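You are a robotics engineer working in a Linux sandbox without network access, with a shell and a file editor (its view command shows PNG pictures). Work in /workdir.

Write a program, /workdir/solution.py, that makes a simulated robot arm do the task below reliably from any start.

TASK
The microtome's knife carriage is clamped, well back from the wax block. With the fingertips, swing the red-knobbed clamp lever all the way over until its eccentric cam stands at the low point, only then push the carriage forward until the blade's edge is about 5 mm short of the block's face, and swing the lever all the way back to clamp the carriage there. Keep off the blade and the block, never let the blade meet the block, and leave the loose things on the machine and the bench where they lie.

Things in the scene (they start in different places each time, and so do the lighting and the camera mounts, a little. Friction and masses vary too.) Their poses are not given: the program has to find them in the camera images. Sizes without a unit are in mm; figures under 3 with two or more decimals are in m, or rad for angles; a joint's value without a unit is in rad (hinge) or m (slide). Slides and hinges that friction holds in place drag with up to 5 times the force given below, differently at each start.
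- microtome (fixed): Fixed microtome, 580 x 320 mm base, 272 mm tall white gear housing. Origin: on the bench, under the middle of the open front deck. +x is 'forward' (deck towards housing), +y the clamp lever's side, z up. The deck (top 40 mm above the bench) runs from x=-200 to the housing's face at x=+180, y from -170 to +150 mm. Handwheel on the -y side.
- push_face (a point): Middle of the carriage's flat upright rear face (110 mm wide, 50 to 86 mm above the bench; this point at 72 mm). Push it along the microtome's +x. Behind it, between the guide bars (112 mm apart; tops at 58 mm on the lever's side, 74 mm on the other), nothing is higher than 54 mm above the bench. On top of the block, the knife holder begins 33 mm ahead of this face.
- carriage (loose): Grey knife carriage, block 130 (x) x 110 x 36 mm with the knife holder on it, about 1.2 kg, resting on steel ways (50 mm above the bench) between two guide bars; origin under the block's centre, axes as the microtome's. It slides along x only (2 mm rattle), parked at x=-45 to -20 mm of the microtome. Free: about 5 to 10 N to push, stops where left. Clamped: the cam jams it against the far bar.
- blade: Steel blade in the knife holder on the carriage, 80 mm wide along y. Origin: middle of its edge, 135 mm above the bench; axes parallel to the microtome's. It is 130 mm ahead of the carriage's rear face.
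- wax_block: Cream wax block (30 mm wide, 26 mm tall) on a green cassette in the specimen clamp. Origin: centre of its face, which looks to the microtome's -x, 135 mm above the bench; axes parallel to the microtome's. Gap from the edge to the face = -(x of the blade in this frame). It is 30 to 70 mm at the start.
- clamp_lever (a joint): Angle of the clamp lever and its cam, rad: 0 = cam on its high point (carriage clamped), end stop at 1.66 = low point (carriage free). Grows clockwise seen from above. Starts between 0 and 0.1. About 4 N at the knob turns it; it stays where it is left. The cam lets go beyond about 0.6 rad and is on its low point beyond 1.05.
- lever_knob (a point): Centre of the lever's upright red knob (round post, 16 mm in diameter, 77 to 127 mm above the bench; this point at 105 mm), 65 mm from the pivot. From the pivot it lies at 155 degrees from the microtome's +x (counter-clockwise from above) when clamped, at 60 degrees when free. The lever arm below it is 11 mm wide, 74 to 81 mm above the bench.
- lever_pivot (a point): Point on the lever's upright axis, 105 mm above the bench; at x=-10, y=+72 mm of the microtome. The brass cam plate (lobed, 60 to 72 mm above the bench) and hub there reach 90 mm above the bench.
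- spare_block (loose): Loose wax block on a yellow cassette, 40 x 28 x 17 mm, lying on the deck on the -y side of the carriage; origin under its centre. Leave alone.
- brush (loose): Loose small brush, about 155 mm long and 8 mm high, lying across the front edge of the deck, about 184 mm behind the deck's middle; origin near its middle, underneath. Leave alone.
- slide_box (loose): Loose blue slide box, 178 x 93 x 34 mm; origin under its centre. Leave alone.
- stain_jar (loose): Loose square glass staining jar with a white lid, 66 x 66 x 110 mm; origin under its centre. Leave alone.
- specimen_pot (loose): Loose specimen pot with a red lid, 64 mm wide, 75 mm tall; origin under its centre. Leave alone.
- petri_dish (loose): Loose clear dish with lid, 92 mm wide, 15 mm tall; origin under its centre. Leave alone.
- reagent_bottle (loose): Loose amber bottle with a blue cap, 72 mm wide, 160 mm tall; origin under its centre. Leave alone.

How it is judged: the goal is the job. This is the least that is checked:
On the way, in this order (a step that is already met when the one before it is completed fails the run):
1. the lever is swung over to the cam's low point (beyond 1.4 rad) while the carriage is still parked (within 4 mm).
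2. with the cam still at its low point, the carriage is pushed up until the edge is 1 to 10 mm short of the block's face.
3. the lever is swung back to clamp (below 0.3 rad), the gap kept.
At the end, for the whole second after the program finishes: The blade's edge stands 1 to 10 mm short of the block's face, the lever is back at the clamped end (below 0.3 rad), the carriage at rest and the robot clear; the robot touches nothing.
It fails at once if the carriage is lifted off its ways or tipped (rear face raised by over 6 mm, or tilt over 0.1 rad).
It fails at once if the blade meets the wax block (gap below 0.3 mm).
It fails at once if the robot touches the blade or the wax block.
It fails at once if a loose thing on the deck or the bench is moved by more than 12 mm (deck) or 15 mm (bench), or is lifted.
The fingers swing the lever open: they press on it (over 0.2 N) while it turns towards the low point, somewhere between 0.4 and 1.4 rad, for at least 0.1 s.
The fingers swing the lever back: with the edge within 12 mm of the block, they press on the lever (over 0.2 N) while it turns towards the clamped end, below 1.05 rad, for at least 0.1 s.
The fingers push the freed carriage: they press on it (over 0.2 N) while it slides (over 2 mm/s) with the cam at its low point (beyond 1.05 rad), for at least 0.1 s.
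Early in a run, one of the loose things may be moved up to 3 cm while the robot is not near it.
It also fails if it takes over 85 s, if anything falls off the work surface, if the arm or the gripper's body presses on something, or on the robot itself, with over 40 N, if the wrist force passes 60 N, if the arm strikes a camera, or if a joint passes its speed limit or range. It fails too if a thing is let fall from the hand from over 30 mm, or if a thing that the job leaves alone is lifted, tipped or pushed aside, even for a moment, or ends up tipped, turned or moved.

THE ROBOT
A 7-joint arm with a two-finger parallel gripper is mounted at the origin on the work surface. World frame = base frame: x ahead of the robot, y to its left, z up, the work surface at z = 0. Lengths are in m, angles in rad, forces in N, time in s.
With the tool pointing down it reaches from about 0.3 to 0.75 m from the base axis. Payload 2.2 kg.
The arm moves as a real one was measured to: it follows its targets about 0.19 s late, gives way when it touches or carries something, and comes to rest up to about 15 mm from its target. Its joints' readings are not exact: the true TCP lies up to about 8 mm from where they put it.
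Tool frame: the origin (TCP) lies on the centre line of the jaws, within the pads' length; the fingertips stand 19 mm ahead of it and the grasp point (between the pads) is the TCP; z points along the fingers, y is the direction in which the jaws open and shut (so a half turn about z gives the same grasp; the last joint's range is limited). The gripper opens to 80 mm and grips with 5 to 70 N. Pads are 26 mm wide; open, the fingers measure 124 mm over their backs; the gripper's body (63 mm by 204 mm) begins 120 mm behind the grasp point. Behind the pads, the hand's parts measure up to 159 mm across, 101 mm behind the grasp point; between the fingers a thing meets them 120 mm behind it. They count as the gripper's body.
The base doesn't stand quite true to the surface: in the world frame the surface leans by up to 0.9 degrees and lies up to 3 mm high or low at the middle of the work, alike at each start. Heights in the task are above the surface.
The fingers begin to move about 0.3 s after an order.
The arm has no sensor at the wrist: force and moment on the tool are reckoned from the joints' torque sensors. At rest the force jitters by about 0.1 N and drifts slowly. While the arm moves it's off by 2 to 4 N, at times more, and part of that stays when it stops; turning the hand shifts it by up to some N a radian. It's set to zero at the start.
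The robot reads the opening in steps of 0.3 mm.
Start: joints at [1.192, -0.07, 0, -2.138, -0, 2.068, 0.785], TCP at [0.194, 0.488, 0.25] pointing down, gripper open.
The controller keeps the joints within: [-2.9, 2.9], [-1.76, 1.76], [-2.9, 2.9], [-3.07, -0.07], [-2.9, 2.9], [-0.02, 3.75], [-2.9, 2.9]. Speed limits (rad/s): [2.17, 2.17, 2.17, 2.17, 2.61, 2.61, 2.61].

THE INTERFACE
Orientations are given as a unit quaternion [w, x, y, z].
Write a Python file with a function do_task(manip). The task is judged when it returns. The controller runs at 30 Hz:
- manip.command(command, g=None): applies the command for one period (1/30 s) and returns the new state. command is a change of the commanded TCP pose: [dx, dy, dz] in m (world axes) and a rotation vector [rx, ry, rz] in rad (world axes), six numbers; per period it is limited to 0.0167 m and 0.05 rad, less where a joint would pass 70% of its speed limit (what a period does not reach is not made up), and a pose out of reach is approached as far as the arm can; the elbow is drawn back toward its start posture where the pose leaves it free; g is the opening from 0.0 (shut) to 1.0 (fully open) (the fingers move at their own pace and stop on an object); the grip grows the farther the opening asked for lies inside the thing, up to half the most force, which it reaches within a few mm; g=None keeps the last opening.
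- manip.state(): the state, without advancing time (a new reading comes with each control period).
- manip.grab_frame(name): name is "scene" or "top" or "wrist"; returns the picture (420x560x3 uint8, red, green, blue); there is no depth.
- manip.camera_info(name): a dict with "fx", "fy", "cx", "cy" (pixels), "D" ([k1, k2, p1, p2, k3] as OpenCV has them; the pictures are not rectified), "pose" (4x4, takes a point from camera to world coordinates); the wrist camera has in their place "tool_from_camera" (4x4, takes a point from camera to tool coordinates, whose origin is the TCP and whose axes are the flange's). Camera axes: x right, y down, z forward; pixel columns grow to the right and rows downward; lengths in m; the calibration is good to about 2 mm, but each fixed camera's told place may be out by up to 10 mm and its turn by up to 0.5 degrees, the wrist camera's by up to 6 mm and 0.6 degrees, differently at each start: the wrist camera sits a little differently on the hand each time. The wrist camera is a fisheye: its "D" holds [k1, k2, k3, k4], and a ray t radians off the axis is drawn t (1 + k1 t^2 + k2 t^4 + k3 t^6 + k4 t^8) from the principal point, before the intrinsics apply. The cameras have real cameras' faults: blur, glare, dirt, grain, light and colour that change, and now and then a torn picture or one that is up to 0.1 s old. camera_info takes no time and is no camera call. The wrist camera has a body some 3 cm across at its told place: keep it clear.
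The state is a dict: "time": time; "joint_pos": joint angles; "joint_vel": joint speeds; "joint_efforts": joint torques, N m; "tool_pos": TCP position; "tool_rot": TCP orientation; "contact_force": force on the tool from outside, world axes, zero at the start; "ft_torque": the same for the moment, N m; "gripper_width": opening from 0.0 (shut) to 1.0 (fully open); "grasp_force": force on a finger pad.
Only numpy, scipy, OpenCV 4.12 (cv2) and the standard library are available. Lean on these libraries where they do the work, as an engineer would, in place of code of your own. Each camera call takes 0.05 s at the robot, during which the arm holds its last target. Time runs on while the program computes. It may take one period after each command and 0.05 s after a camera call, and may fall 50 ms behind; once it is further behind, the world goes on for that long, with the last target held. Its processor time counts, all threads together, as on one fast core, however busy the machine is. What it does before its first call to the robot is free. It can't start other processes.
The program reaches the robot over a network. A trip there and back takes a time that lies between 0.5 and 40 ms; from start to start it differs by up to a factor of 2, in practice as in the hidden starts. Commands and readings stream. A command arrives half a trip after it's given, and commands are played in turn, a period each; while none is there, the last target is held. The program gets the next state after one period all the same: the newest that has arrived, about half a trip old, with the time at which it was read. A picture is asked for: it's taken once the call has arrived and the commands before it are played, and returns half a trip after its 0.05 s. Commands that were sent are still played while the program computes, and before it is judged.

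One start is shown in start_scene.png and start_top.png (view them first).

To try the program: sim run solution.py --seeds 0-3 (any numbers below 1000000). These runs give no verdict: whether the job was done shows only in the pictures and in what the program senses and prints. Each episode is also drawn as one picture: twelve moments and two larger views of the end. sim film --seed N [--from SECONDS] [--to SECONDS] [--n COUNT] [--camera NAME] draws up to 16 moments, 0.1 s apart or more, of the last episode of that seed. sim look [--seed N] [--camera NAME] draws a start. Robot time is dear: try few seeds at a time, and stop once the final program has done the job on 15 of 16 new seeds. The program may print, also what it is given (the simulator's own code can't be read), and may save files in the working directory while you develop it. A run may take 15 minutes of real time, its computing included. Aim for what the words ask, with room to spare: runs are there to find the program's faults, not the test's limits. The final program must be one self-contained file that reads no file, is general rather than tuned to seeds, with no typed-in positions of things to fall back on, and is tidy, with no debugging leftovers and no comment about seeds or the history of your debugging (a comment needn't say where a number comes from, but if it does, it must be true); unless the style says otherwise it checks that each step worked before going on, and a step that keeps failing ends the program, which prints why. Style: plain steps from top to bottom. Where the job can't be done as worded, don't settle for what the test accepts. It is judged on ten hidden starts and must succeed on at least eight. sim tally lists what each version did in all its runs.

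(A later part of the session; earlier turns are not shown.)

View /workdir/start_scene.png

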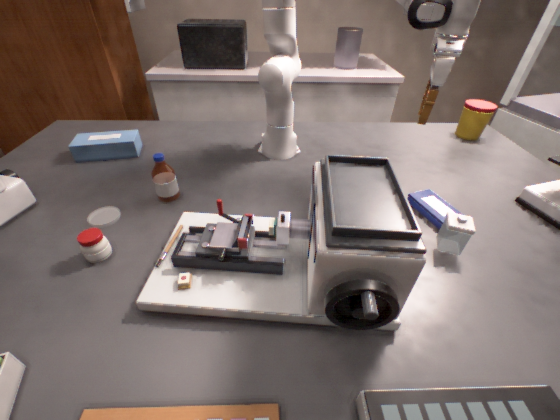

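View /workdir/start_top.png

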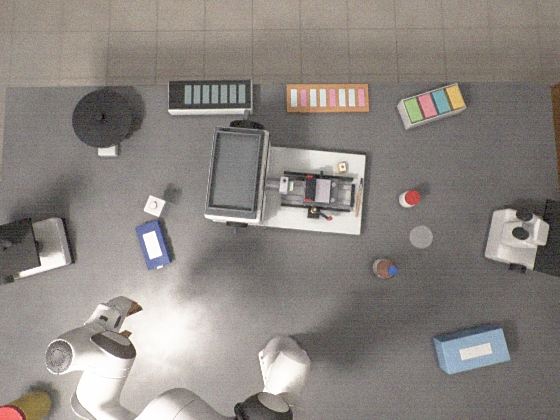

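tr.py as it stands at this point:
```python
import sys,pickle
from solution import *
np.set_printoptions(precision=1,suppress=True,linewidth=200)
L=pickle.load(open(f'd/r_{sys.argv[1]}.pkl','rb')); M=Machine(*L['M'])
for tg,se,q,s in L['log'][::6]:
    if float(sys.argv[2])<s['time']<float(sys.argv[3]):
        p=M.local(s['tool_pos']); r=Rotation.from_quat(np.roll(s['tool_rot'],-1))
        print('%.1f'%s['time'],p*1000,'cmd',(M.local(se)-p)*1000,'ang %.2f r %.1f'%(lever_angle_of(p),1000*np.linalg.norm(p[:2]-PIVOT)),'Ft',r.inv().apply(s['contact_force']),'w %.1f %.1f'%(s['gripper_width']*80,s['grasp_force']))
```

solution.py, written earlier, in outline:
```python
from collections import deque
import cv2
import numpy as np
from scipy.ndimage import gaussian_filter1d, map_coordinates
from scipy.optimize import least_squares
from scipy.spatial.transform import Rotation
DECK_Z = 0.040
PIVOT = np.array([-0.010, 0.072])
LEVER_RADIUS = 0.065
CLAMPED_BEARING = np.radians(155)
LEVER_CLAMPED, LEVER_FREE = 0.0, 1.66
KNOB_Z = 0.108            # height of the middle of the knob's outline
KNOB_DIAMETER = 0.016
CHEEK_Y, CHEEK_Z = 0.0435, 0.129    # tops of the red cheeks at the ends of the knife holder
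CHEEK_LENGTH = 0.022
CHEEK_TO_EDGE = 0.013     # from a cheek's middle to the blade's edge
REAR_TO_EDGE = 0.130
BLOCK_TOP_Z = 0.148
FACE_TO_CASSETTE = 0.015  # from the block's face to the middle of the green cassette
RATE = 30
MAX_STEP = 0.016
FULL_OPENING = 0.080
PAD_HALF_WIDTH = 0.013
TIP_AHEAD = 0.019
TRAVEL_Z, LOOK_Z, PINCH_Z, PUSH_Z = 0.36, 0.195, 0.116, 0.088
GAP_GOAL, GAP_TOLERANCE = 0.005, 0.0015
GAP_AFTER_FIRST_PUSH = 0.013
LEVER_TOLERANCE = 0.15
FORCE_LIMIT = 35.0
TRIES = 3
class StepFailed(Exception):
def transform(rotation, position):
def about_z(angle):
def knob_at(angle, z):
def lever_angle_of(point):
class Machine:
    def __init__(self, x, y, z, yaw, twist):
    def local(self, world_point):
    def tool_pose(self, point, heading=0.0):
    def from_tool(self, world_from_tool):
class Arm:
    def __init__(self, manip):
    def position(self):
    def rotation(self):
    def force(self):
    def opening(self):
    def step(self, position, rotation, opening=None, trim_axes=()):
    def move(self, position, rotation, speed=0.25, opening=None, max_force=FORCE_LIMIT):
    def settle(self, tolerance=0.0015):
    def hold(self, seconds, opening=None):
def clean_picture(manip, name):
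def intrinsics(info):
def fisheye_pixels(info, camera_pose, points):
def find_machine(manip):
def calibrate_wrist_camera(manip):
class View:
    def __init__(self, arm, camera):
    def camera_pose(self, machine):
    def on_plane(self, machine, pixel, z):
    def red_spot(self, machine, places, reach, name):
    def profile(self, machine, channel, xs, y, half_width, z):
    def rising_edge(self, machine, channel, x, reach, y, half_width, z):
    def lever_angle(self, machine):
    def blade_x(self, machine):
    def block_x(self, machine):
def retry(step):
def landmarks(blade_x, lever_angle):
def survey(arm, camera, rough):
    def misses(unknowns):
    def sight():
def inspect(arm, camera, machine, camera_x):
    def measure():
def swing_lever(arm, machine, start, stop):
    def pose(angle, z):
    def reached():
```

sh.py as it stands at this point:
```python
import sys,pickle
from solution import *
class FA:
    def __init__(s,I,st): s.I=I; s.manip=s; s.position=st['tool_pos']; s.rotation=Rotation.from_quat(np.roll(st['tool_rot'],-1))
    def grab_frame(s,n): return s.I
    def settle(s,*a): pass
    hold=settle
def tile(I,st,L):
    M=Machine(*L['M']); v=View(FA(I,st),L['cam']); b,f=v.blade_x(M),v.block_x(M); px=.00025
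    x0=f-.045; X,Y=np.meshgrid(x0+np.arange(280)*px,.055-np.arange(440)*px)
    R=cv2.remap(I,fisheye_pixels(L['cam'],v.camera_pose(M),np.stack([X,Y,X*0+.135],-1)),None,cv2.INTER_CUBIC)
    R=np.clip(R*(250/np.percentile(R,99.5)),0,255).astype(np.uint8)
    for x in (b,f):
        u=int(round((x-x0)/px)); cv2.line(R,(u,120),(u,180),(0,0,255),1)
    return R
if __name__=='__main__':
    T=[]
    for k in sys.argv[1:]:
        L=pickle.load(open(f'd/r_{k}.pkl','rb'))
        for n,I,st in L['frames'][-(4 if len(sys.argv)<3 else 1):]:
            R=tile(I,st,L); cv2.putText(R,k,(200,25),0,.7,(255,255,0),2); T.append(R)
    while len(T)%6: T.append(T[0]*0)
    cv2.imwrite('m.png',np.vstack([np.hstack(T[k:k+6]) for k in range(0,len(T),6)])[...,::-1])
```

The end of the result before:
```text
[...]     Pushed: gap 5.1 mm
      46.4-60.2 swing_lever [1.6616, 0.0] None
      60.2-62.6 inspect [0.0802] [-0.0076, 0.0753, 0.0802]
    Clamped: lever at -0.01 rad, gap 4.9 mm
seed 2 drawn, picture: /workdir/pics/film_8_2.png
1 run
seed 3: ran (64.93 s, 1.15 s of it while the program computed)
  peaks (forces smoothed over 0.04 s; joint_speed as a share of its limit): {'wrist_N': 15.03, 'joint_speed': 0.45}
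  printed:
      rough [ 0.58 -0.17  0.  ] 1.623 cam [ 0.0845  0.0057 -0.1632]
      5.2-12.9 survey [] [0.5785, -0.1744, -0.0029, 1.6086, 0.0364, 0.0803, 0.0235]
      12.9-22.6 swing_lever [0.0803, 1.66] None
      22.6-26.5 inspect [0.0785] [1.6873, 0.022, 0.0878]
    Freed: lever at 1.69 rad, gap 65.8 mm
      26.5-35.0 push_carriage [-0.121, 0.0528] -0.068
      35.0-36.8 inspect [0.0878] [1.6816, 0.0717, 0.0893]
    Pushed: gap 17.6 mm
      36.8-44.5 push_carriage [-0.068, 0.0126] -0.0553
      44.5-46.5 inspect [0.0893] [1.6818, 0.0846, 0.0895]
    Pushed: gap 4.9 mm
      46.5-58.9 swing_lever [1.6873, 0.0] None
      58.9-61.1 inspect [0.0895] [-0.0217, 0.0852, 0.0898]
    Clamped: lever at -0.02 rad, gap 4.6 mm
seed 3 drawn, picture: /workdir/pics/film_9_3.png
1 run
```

```bash
cd /workdir; python3 sh.py 0 1 2 3; python3 tr.py 1 15 23; python3 tr.py 2 50 61
cat > ct.py <<'E'
import sys,pickle
from sh import *
for k in sys.argv[1:]:
    L=pickle.load(open(f'd/r_{k}.pkl','rb')); M=Machine(*L['M'])
    n,I,st=L['frames'][-1]; v=View(FA(I,st),L['cam']); b,f=v.blade_x(M),v.block_x(M)
    def ed(ch,x0,x1,y,w,z,ref):
        xs=np.arange(x0,x1,.0001); g=gaussian_filter1d(v.profile(M,ch,xs,y,w,z),4,order=1)*10
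        return [(round(float(xs[i]-ref)*1000,1),round(float(g[i]))) for i in range(4,len(g)-4) if abs(g[i])>=max(abs(g[i-4:i+5]).max(),abs(g).max()*.3)]
    print(k,'gap %.1f camx %.1f'%((f-b)*1e3,(v.camera_pose(M)[0,3]-f)*1e3),'blade',ed(v.light,b-.006,b+.004,.027,.008,.135,b),ed(v.light,b-.006,b+.004,-.027,.008,.135,b),'wax',ed(v.light,f-.003,f+.012,0,.009,.148,f),'green',ed(v.green,f+.008,f+.024,0,.009,.148,f))
E
python3 ct.py 0 1 2 3
```

View /workdir/m.png

```bash
cd /workdir; sim film --seed 3 --from 16 --to 58 --n 16 --camera wrist
```

```text
15.1 [-64.8 109.  120. ] cmd [-4.7 -3.2 -3. ] ang 0.16 r 66.1 Ft [ 1.1  0.4 -0.4] w 40.0 0.0
15.3 [-64.7 108.1 118.6] cmd [-5.8 -5.  -3.8] ang 0.15 r 65.5 Ft [ 0.9 -0.   0.1] w 40.0 0.0
15.5 [-64.7 107.5 115.6] cmd [-6.9 -6.5 -1.6] ang 0.14 r 65.2 Ft [ 0.5  0.6 -0.3] w 40.0 0.0
15.7 [-65.2 106.3 114. ] cmd [-7.4 -7.2  0.8] ang 0.12 r 65.0 Ft [0.4 0.1 0.2] w 40.0 0.0
15.9 [-66.5 103.9 114.6] cmd [-6.6 -5.5  1.2] ang 0.08 r 64.9 Ft [ 0.4 -1.   0.6] w 40.0 0.0
16.1 [-67.4 102.3 115.6] cmd [-5.4 -3.3  0.9] ang 0.05 r 64.9 Ft [ 0.  -1.2  0.2] w 40.0 0.0
16.3 [-67.5 102.  115.7] cmd [-4.7 -1.8  0.9] ang 0.05 r 64.9 Ft [-0.  -1.2  0.2] w 40.0 0.0
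16.5 [-67.5 102.  115.7] cmd [-4.7 -1.6  0.9] ang 0.05 r 64.9 Ft [-0.1 -1.2  0.2] w 40.0 0.0
16.7 [-67.5 102.  115.7] cmd [-4.7 -1.6  0.9] ang 0.05 r 64.9 Ft [-0.1 -1.3  0.2] w 38.3 0.0
16.9 [-67.4 102.  115.7] cmd [-4.7 -1.6  0.9] ang 0.05 r 64.8 Ft [-0.2 -1.3  0.2] w 20.3 0.0
17.1 [-66.9 103.  115.4] cmd [-5.3 -2.6  1.3] ang 0.06 r 64.8 Ft [-0.1 -5.3 -3.1] w 12.9 35.0
17.3 [-66.9 103.  115.4] cmd [-1.1  3.7  1.3] ang 0.06 r 64.8 Ft [-0.1 -6.  -4.1] w 12.9 35.0
17.5 [-66.6 103.7 115.4] cmd [ 3.9 10.4  1.3] ang 0.07 r 64.9 Ft [ 0.5 -0.2 -2. ] w 12.9 35.0
17.7 [-66.1 104.2 115.4] cmd [ 8.8 17.3  1.3] ang 0.08 r 64.6 Ft [ 0.2  2.5 -0.6] w 12.9 35.0
17.9 [-65.4 104.8 115.3] cmd [13.8 23.7  1.3] ang 0.10 r 64.4 Ft [0.9 6.4 0.6] w 12.9 35.0
18.1 [-63.7 107.3 115.3] cmd [18.7 27.7  1.4] ang 0.14 r 64.3 Ft [0.1 8.2 1.3] w 12.9 35.0
18.3 [-60.9 111.3 115.2] cmd [23.7 28.9  1.5] ang 0.22 r 64.3 Ft [-0.8 10.7  1.7] w 12.9 35.1
18.5 [-56.  117.4 115.1] cmd [28.4 25.8  1.5] ang 0.34 r 64.6 Ft [-2.4  9.2  1.8] w 12.9 35.0
18.7 [-48.9 123.9 115.2] cmd [32.  20.1  1.4] ang 0.49 r 64.9 Ft [-2.7 10.2  1.3] w 12.9 35.0
18.9 [-40.9 129.4 115.3] cmd [34.8 13.7  1.4] ang 0.64 r 65.2 Ft [-5.4  9.2  0.2] w 12.9 35.0
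19.1 [-32.1 133.8 115.4] cmd [36.4  6.8  1.3] ang 0.79 r 65.7 Ft [-8.   8.6 -0.9] w 12.9 35.0
19.3 [-22.4 137.  115.5] cmd [36.7 -0.4  1.2] ang 0.95 r 66.2 Ft [-9.4  8.1 -2.9] w 12.9 35.0
19.5 [-11.7 138.9 115.6] cmd [35.2 -7.9  1. ] ang 1.11 r 67.0 Ft [-11.9   8.5  -4.5] w 12.9 35.0
19.7 [ -0.  139.1 115.8] cmd [ 31.6 -15.1   0.8] ang 1.28 r 67.8 Ft [-14.4   7.9  -6.8] w 12.9 35.0
19.9 [ 12.  137.2 116. ] cmd [ 25.2 -21.    0.6] ang 1.46 r 68.9 Ft [-13.1   8.8  -6.5] w 12.9 35.0
20.1 [ 23.  133.7 116.2] cmd [ 15.5 -23.2   0.4] ang 1.63 r 70.0 Ft [-12.    7.8  -4.5] w 12.9 35.0
20.3 [ 31.5 129.4 116.4] cmd [  6.4 -20.2   0.3] ang 1.76 r 70.8 Ft [-10.5   5.6  -2.8] w 12.9 35.0
20.5 [ 32.  128.7 116.3] cmd [-5.9 -4.9  0.6] ang 1.77 r 70.6 Ft [-9.7  5.6 -2.7] w 12.9 35.0
20.7 [ 31.3 129.2 116.2] cmd [-8.  -2.1  0.8] ang 1.76 r 70.6 Ft [-9.  -0.4 -5.1] w 12.9 35.0
20.9 [ 31.2 129.3 116.2] cmd [-7.9 -2.2  0.8] ang 1.76 r 70.6 Ft [-9.8 -0.4 -5.1] w 12.9 35.0
21.1 [ 28.5 130.2 116.2] cmd [-5.2 -3.1  0.8] ang 1.72 r 69.8 Ft [-4.8  1.8 -0.6] w 26.1 0.0
21.3 [ 25.5 131.2 116.1] cmd [-2.3 -4.   0.9] ang 1.68 r 69.0 Ft [-4.5  0.7  0.2] w 39.5 0.0
21.5 [ 25.5 131.2 116.2] cmd [-3.  -4.5 12.4] ang 1.67 r 69.0 Ft [-4.7  0.6  0.1] w 40.0 0.0
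21.7 [ 23.8 127.3 120.6] cmd [-3.3 -1.7 35.7] ang 1.68 r 64.8 Ft [-5.4  1.1  0.8] w 40.0 0.0
21.9 [ 20.2 122.9 141.8] cmd [-1.6  1.6 42.3] ang 1.67 r 59.2 Ft [-5.1  0.4  0.6] w 40.0 0.0
22.1 [ 17.2 120.3 172.6] cmd [ 0.7  3.7 23.1] ang 1.65 r 55.4 Ft [-4.2 -0.2 -0.2] w 40.0 0.0
22.3 [ 16.3 120.5 189.5] cmd [1.2 1.8 6.2] ang 1.63 r 55.2 Ft [-4.6  0.8 -0.9] w 40.0 0.0
22.5 [ 16.4 120.9 190.5] cmd [ 0.1 -3.5  5.1] ang 1.63 r 55.6 Ft [-4.8  0.3  0.1] w 36.0 0.0
22.7 [ 16.  119.5 191.7] cmd [ -1.  -10.1   3.9] ang 1.63 r 54.1 Ft [-5.8 -0.3  0. ] w 17.0 0.0
22.9 [ 15.2 113.5 193.8] cmd [ -2.3 -14.6   1.8] ang 1.68 r 48.5 Ft [-4.8 -0.9 -0.8] w 1.0 0.0
50.1 [ 22.8 133.  181.3] cmd [ 1.  -8.4  1.6] ang 1.63 r 69.2 Ft [-1.3  1.9  0.9] w 40.0 0.0
50.3 [ 22.9 132.1 181.4] cmd [  0.7 -10.3   0.6] ang 1.64 r 68.6 Ft [-1.7  1.7  0.4] w 40.0 0.0
50.5 [ 22.8 130.6 181. ] cmd [  0.7 -10.8   0.3] ang 1.64 r 67.2 Ft [-1.7  1.6  0.1] w 40.0 0.0
50.7 [ 22.6 128.6 180.1] cmd [ 0.9 -9.7  0.8] ang 1.66 r 65.3 Ft [-1.1  1.7  0.7] w 40.0 0.0
50.9 [ 22.5 127.3 179.4] cmd [ 1.2 -8.3  1.6] ang 1.67 r 64.1 Ft [-1.7  1.3  0.2] w 40.0 0.0
51.1 [ 22.4 127.  179.2] cmd [ 1.2 -8.  -4.3] ang 1.67 r 63.8 Ft [-2.   1.3 -0.2] w 40.0 0.0
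51.3 [ 22.2 125.3 176.2] cmd [  1.4  -6.3 -17.3] ang 1.68 r 62.3 Ft [-2.1  1.3 -0.1] w 40.0 0.0
51.5 [ 21.9 122.1 163.6] cmd [  1.7  -3.1 -24.5] ang 1.70 r 59.4 Ft [-0.6  0.9 -0.9] w 40.0 0.0
51.7 [ 21.8 121.5 143. ] cmd [  1.8  -2.5 -19.9] ang 1.71 r 58.8 Ft [-2.   2.9  0.5] w 40.0 0.0
51.9 [ 21.8 121.7 125.1] cmd [ 1.8 -2.7 -8.1] ang 1.70 r 59.0 Ft [-1.1  1.8 -0.6] w 40.0 0.0
52.1 [ 21.8 121.4 117.1] cmd [ 1.8 -2.4 -0.1] ang 1.71 r 58.8 Ft [-0.3  0.5 -0.7] w 40.0 0.0
52.3 [ 21.8 121.2 116.6] cmd [2.2 0.6 0.2] ang 1.71 r 58.5 Ft [-0.7  0.7 -0.9] w 40.0 0.0
52.5 [ 21.8 121.8 116.1] cmd [2.7 4.1 0.4] ang 1.70 r 59.1 Ft [-0.4  1.  -0.8] w 40.0 0.0
52.7 [ 22.1 124.3 113.6] cmd [2.9 4.9 3.4] ang 1.69 r 61.3 Ft [-0.6  2.1 -0.3] w 40.0 0.0
52.9 [ 22.3 126.6 111.7] cmd [3.  4.3 7.3] ang 1.67 r 63.4 Ft [-0.9  2.5  0. ] w 40.0 0.0
53.1 [ 22.4 127.4 112.9] cmd [3.1 4.1 8.5] ang 1.66 r 64.2 Ft [-1.2  1.9  0.4] w 40.0 0.0
53.3 [ 22.4 127.2 115.5] cmd [3.2 4.8 7.1] ang 1.67 r 64.1 Ft [-2.1  2.   0.7] w 40.0 0.0
53.5 [ 22.4 127.4 117. ] cmd [3.4 5.1 5.4] ang 1.66 r 64.2 Ft [-1.5  1.6  2. ] w 40.0 0.0
53.7 [ 22.5 128.3 117. ] cmd [3.4 4.5 4.8] ang 1.66 r 65.0 Ft [-1.6  1.5  1.2] w 40.0 0.0
53.9 [ 22.6 129.  116.5] cmd [3.4 3.8 5.3] ang 1.65 r 65.7 Ft [-1.5  1.5  0.8] w 40.0 0.0
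54.1 [ 22.6 129.1 116.4] cmd [3.3 3.7 5.4] ang 1.65 r 65.7 Ft [-1.5  1.6  0.7] w 33.2 0.0
54.3 [ 24.1 128.7 116.6] cmd [1.8 4.1 5.3] ang 1.68 r 66.2 Ft [1.  2.3 1.7] w 13.7 9.9
54.5 [ 24.2 128.6 116.6] cmd [0.4 4.9 5.3] ang 1.68 r 66.2 Ft [0.5 1.7 1.7] w 12.9 35.0
54.7 [ 24.2 128.7 116.6] cmd [-7.8  8.7  5.3] ang 1.68 r 66.2 Ft [-0.6  1.3  1.2] w 12.9 35.0
54.9 [ 19.9 130.7 116.5] cmd [-12.2   9.4   5.4] ang 1.60 r 65.9 Ft [-0.4 -0.4  1. ] w 12.9 35.0
55.1 [ 15.  132.7 116.4] cmd [-16.2   9.3   5.4] ang 1.53 r 65.6 Ft [-0.8 -1.4  0.2] w 12.9 35.0
55.3 [  8.8 134.6 116.3] cmd [-19.2   8.    5.5] ang 1.43 r 65.3 Ft [-1.3 -3.5  0.8] w 12.9 35.0
55.5 [  1.9 135.9 116.3] cmd [-21.4   5.9   5.6] ang 1.32 r 65.0 Ft [-0.6 -3.8  1.4] w 12.9 35.0
55.7 [ -5.3 136.6 116.3] cmd [-23.2   3.2   5.6] ang 1.21 r 64.8 Ft [ 2.1 -4.9  6.1] w 12.9 35.0
55.9 [-12.7 136.6 116.1] cmd [-24.5  -0.    5.7] ang 1.09 r 64.6 Ft [ 3.  -5.   5.4] w 12.9 35.0
56.1 [-20.  135.6 116. ] cmd [-25.4  -3.5   5.8] ang 0.98 r 64.4 Ft [ 4.3 -4.5  5.3] w 12.9 35.0
56.3 [-27.5 133.6 116. ] cmd [-25.5  -7.    5.9] ang 0.86 r 64.1 Ft [ 2.9 -4.7  4.2] w 12.9 35.0
56.5 [-35.2 130.6 115.9] cmd [-24.5 -10.8   6. ] ang 0.73 r 63.8 Ft [ 1.3 -5.3  2.2] w 12.9 35.0
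56.7 [-42.5 126.6 115.9] cmd [-22.8 -14.4   6. ] ang 0.60 r 63.6 Ft [ 0.6 -5.1  2.5] w 12.9 35.0
56.9 [-48.7 122.4 115.9] cmd [-21.2 -18.4   6. ] ang 0.48 r 63.5 Ft [ 0.8 -5.9  1.5] w 12.9 35.0
57.1 [-53.8 118.1 115.8] cmd [-20.  -22.7   6. ] ang 0.37 r 63.6 Ft [ 0.7 -9.1  1.2] w 12.9 35.1
57.3 [-58.  113.7 115.8] cmd [-18.5 -26.8   6.1] ang 0.28 r 63.6 Ft [-0.4 -8.8  0.7] w 12.9 35.1
57.5 [-61.7 108.9 115.7] cmd [-15.4 -28.8   6.1] ang 0.18 r 63.5 Ft [  0.2 -10.4  -0. ] w 12.9 35.2
57.7 [-65.  103.7 115.8] cmd [-11.4 -28.1   6.1] ang 0.09 r 63.5 Ft [ -1.  -10.1  -0.3] w 13.2 35.2
57.9 [-67.5  98.8 115.7] cmd [ -7.6 -26.9   6.2] ang -0.00 r 63.4 Ft [ -0.2 -11.5  -2.7] w 13.2 35.2
58.1 [-67.   98.4 115.7] cmd [ -8.8 -29.7   6.2] ang -0.00 r 62.8 Ft [ -0.3 -12.7  -0.3] w 13.2 35.1
58.3 [-66.9  98.2 115.6] cmd [ -8.6 -29.2   6.2] ang -0.00 r 62.6 Ft [ -1.4 -13.3  -0.5] w 13.2 35.2
58.5 [-66.8  98.4 115.6] cmd [ 0.  -4.6  6. ] ang -0.00 r 62.6 Ft [ -1.1 -10.2  -0.2] w 13.2 35.2
58.7 [-66.6  98.9 115.5] cmd [3. 4. 6.] ang 0.01 r 62.7 Ft [-1.3 -2.1  1.7] w 13.2 35.2
58.9 [-66.6  99.  115.4] cmd [3.  3.9 6.1] ang 0.01 r 62.7 Ft [-1.3 -1.7  1.7] w 13.2 35.2
59.1 [-65.9  98.7 115.6] cmd [2.3 4.2 5.9] ang 0.01 r 61.9 Ft [-0.1 -0.3  0.9] w 23.3 0.0
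59.3 [-65.   98.4 115.7] cmd [1.4 4.5 5.8] ang 0.01 r 61.0 Ft [-0.1 -0.6  0.3] w 39.0 0.0
59.5 [-65.   98.4 115.7] cmd [ 1.2  4.7 14. ] ang 0.01 r 61.0 Ft [-0.3 -0.5  0.3] w 40.0 0.0
59.7 [-65.5  96.5 120.9] cmd [ 1.1  7.2 35.1] ang -0.02 r 60.6 Ft [0.  0.4 0.9] w 40.0 0.0
59.9 [-65.5  96.1 142.3] cmd [ 0.5  8.4 43.1] ang -0.03 r 60.5 Ft [0.2 0.8 1.4] w 40.0 0.0
60.1 [-65.1  97.4 173.9] cmd [-0.2  7.4 26.6] ang -0.00 r 60.7 Ft [-1.  -0.5 -0.1] w 40.0 0.0
60.3 [-64.8  99.1 194.5] cmd [ 7.4 -7.7  6.3] ang 0.02 r 61.2 Ft [-1.4 -0.5 -0.7] w 40.0 0.0
60.5 [-58.9  93.1 199. ] cmd [ 25.4 -42.1   1.8] ang -0.03 r 53.3 Ft [-2.2 -0.7  0.5] w 38.3 0.0
60.7 [-34.   62.5 203.9] cmd [ 22.8 -49.2  -3. ] ang -0.81 r 25.8 Ft [-0.7 -0.4  0.6] w 20.3 0.0
60.9 [ -6.7  24.9 203.5] cmd [  0.6 -20.3  -2.7] ang -2.08 r 47.2 Ft [1.9 0.4 0.1] w 2.0 0.0
0 gap 3.8 camx 2.4 blade [(-2.5, 16), (1.9, -11)] [(-2.0, 10), (1.5, -5)] wax [(0.0, 15), (9.9, -7)] green [(13.0, 3), (17.6, -1), (21.4, -2)]
1 gap 4.2 camx -3.6 blade [(-2.2, 13), (1.4, -9)] [(-2.2, 7), (1.5, -4)] wax [(0.0, 16), (9.2, -11)] green [(12.8, 3), (17.4, -2), (21.0, -2)]
2 gap 4.9 camx -3.2 blade [(-2.3, 17), (1.3, -17)] [(-2.3, 17), (1.1, -16)] wax [(0.0, 13), (7.4, -5)] green [(13.2, 2), (17.8, -1), (21.4, -2)]
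3 gap 4.6 camx -3.7 blade [(-2.1, 10), (1.4, -6)] [(-2.0, 15), (1.7, -12)] wax [(0.0, 18), (8.7, -11)] green [(12.5, 3), (17.7, -1), (21.9, -2)]
```

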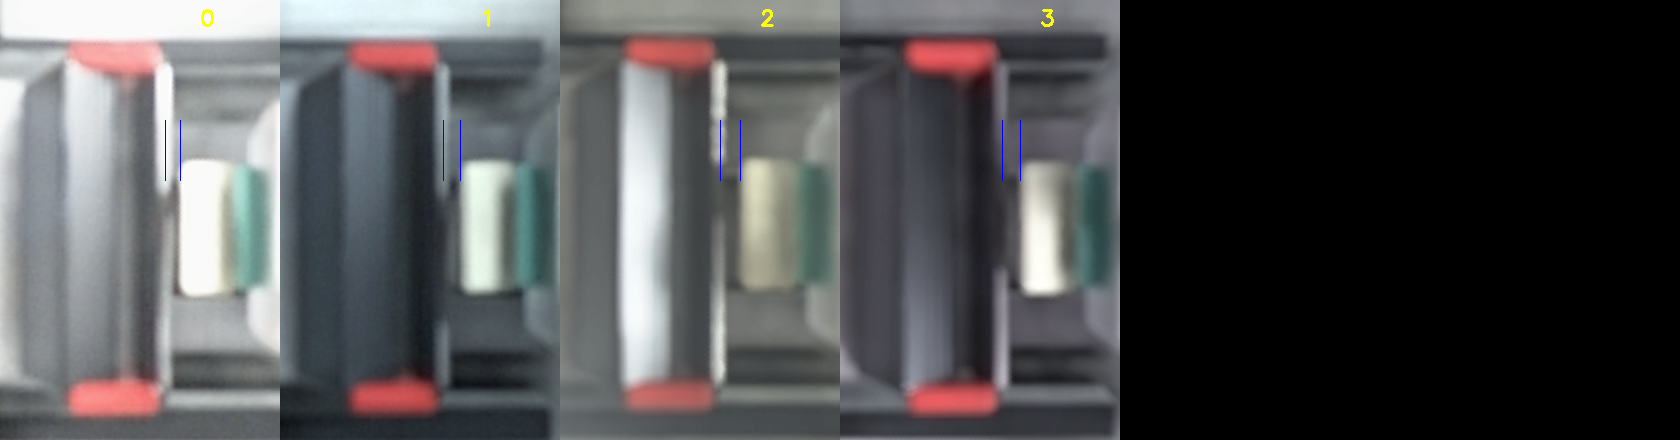

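```text
picture: /workdir/pics/part_0_3.png
```

View /workdir/pics/part_0_3.png

```bash
cd /workdir; python3 tr.py 3 28 35; python3 - <<'E'
import pickle,numpy as np
from solution import *
np.set_printoptions(precision=3,suppress=True)
for k in (1,2,3):
    L=pickle.load(open(f'd/r_{k}.pkl','rb'))
    q=np.array([x[3]['joint_pos'] for x in L['log']]); print(q.min(0),q.max(0))
    e=np.array([(Rotation.from_quat(x[2]).inv()*Rotation.from_quat(np.roll(x[3]['tool_rot'],-1))).as_rotvec() for x in L['log']]); print(abs(e).max(0),e[-1])
    print('maxturn',max((Rotation.from_quat(a[2]).inv()*Rotation.from_quat(b[2])).magnitude() for a,b in zip(L['log'],L['log'][1:])))
E
```

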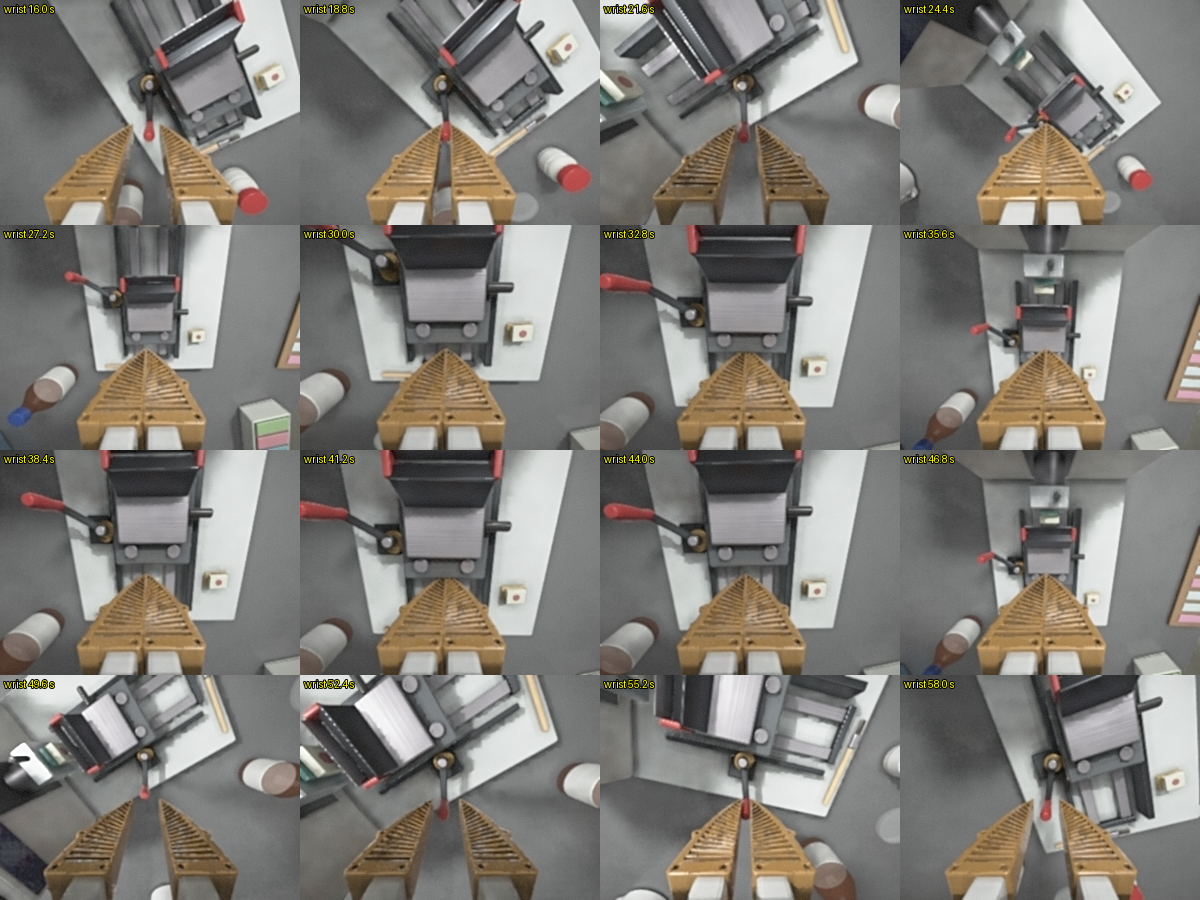

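```text
28.0 [-135.7    4.5  149. ] cmd [  0.3  -4.4 -27.3] ang -0.93 r 142.7 Ft [-0.2 -1.3  0.7] w 0.5 0.0
28.2 [-136.3    3.1  123.9] cmd [  0.9  -3.  -21.7] ang -0.94 r 143.9 Ft [-1.2 -0.2  0.9] w 0.5 0.0
28.4 [-136.2    2.9  102.7] cmd [  0.8  -2.8 -10.6] ang -0.94 r 143.9 Ft [ 0.  -0.1  1.3] w 0.5 0.0
28.6 [-136.2    2.6   92.1] cmd [ 0.8 -2.5 -0.6] ang -0.94 r 144.0 Ft [0.3 0.3 1.3] w 0.5 0.0
28.8 [-136.2    2.2   91. ] cmd [ 1.4 -2.6 -0.2] ang -0.94 r 144.2 Ft [ 0.7 -0.1  0.9] w 0.5 0.0
29.0 [-135.6    1.7   91. ] cmd [ 2.6 -3.3 -2. ] ang -0.95 r 143.9 Ft [0.1 0.1 0.8] w 0.5 0.0
29.2 [-133.8    0.5   90.8] cmd [ 2.  -2.8 -3.6] ang -0.96 r 143.0 Ft [ 0.3 -0.6  1.2] w 0.5 0.0
29.4 [-132.7   -0.3   89.3] cmd [ 1.1 -2.1 -3.4] ang -0.97 r 142.5 Ft [ 0.3 -0.6  0.5] w 0.5 0.0
29.6 [-132.6   -0.5   87.6] cmd [ 0.7 -1.7 -2. ] ang -0.97 r 142.4 Ft [0.3 0.2 0.4] w 0.5 0.0
29.8 [-132.6   -0.5   87.1] cmd [ 2.5 -1.4 -1.1] ang -0.97 r 142.4 Ft [0.4 0.  0.1] w 0.5 0.0
30.0 [-131.5   -0.8   86.6] cmd [ 7.5 -0.7 -0.1] ang -0.98 r 141.7 Ft [ 0.3  0.2 -0.4] w 0.5 0.0
30.2 [-127.1   -2.    84.8] cmd [9.1 1.3 3.1] ang -1.00 r 138.6 Ft [-0.4 -0.3  0.5] w 0.5 0.0
30.4 [-122.4   -3.    82.9] cmd [10.3  3.7  7.4] ang -1.02 r 135.1 Ft [-1.4  0.1  1.1] w 0.5 0.0
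30.6 [-117.6   -3.    83.7] cmd [11.6  5.6  9.6] ang -1.05 r 131.2 Ft [-1.1 -0.6  2.5] w 0.5 0.6
30.8 [-115.8   -1.8   86.5] cmd [15.7  6.   8.7] ang -1.05 r 129.0 Ft [-2.5 -0.4  2. ] w 0.5 1.2
31.0 [-110.7   -0.2   88.7] cmd [16.7  5.   6.8] ang -1.06 r 123.9 Ft [-2.6 -0.5  1.7] w 0.5 1.1
31.2 [-104.     0.2   89.4] cmd [16.   4.5  5.5] ang -1.09 r 118.3 Ft [-3.3  0.1  1.7] w 0.5 1.1
31.4 [-97.8   0.2  89.4] cmd [15.7  4.4  4.6] ang -1.12 r 113.4 Ft [-2.9 -0.7  1.2] w 0.5 1.2
31.6 [-92.1   0.2  89.4] cmd [16.   4.3  3.8] ang -1.16 r 109.1 Ft [-3.4 -0.6  0.6] w 0.5 1.2
31.8 [-86.4   0.1  89.4] cmd [15.8  4.3  2.9] ang -1.19 r 104.9 Ft [-3.8 -1.1 -0. ] w 0.5 1.2
32.0 [-80.8  -0.1  89.4] cmd [14.4  4.5  2.1] ang -1.23 r 101.1 Ft [-2.5 -0.1  0.1] w 0.5 1.2
32.2 [-76.5  -0.1  89. ] cmd [12.9  4.6  1.7] ang -1.26 r 98.1 Ft [-2.8 -0.3  0.4] w 0.5 1.2
32.4 [-73.8   0.1  88.2] cmd [12.   4.5  2.1] ang -1.28 r 96.1 Ft [-3.1 -1.3  0.3] w 0.5 1.2
32.6 [-72.1   0.2  87.8] cmd [11.5  4.3  2.5] ang -1.29 r 94.9 Ft [-3.6 -1.6  0.3] w 0.5 1.3
32.8 [-70.9   0.2  87.8] cmd [11.2  4.2  2.7] ang -1.30 r 94.1 Ft [-3.7 -1.3 -0.1] w 0.5 1.3
33.0 [-69.9   0.2  87.8] cmd [10.8  4.1  2.8] ang -1.31 r 93.5 Ft [-3.  -0.9 -0.2] w 0.5 1.2
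33.2 [-69.2   0.1  87.8] cmd [10.7  4.   2.9] ang -1.32 r 93.1 Ft [-2.8 -0.8 -0. ] w 0.5 1.2
33.4 [-68.5   0.1  87.8] cmd [10.7  4.   3. ] ang -1.32 r 92.7 Ft [-3.4 -0.9 -0. ] w 0.5 1.2
33.6 [-68.1   0.1  87.8] cmd [1.5 3.9 3.1] ang -1.33 r 92.4 Ft [-2.6 -0.9  0.4] w 0.5 0.8
33.8 [-68.5   0.4  87.8] cmd [-8.7  3.6  3.2] ang -1.32 r 92.5 Ft [-0.2 -0.6  1. ] w 0.5 0.0
34.0 [-73.8   2.8  87.8] cmd [-8.7  0.9  3.3] ang -1.26 r 94.1 Ft [ 0.9 -1.   1.7] w 0.5 0.0
34.2 [-79.6   5.6  87.8] cmd [-2.9 -1.8  7. ] ang -1.20 r 96.2 Ft [0.3 0.3 0.8] w 0.5 0.0
34.4 [-80.6   4.1  89.6] cmd [-1.9 -0.4 32.3] ang -1.20 r 97.9 Ft [ 1.  -0.5  1.9] w 0.5 0.0
34.6 [-82.6   0.1 108.9] cmd [ 0.1  3.6 52.2] ang -1.22 r 102.1 Ft [-0.7  0.1  3.4] w 0.5 0.0
34.8 [-83.5  -1.7 149.9] cmd [ 1.   5.4 41.6] ang -1.22 r 104.1 Ft [0.1 0.4 1.1] w 0.5 0.0
[-0.305 -0.364 -0.63  -2.446 -0.134  1.716 -1.304] [ 1.192  0.512  0.097 -1.463  0.069  2.452  1.103]
[0.046 0.026 0.284] [-0.008 -0.005  0.014]
maxturn 0.040439110875328636
[-0.442 -0.466 -0.703 -2.444 -0.188  1.732 -1.131] [ 1.192  0.47   0.068 -1.514  0.114  2.444  1.3  ]
[0.041 0.029 0.283] [-0.008 -0.004  0.014]
maxturn 0.04033917766428911
[-0.49  -0.494 -0.747 -2.456 -0.209  1.721 -1.354] [ 1.192  0.525  0.098 -1.479  0.116  2.454  1.048]
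[0.036 0.033 0.273] [-0.007 -0.007  0.008]
maxturn 0.04034530038570579
```

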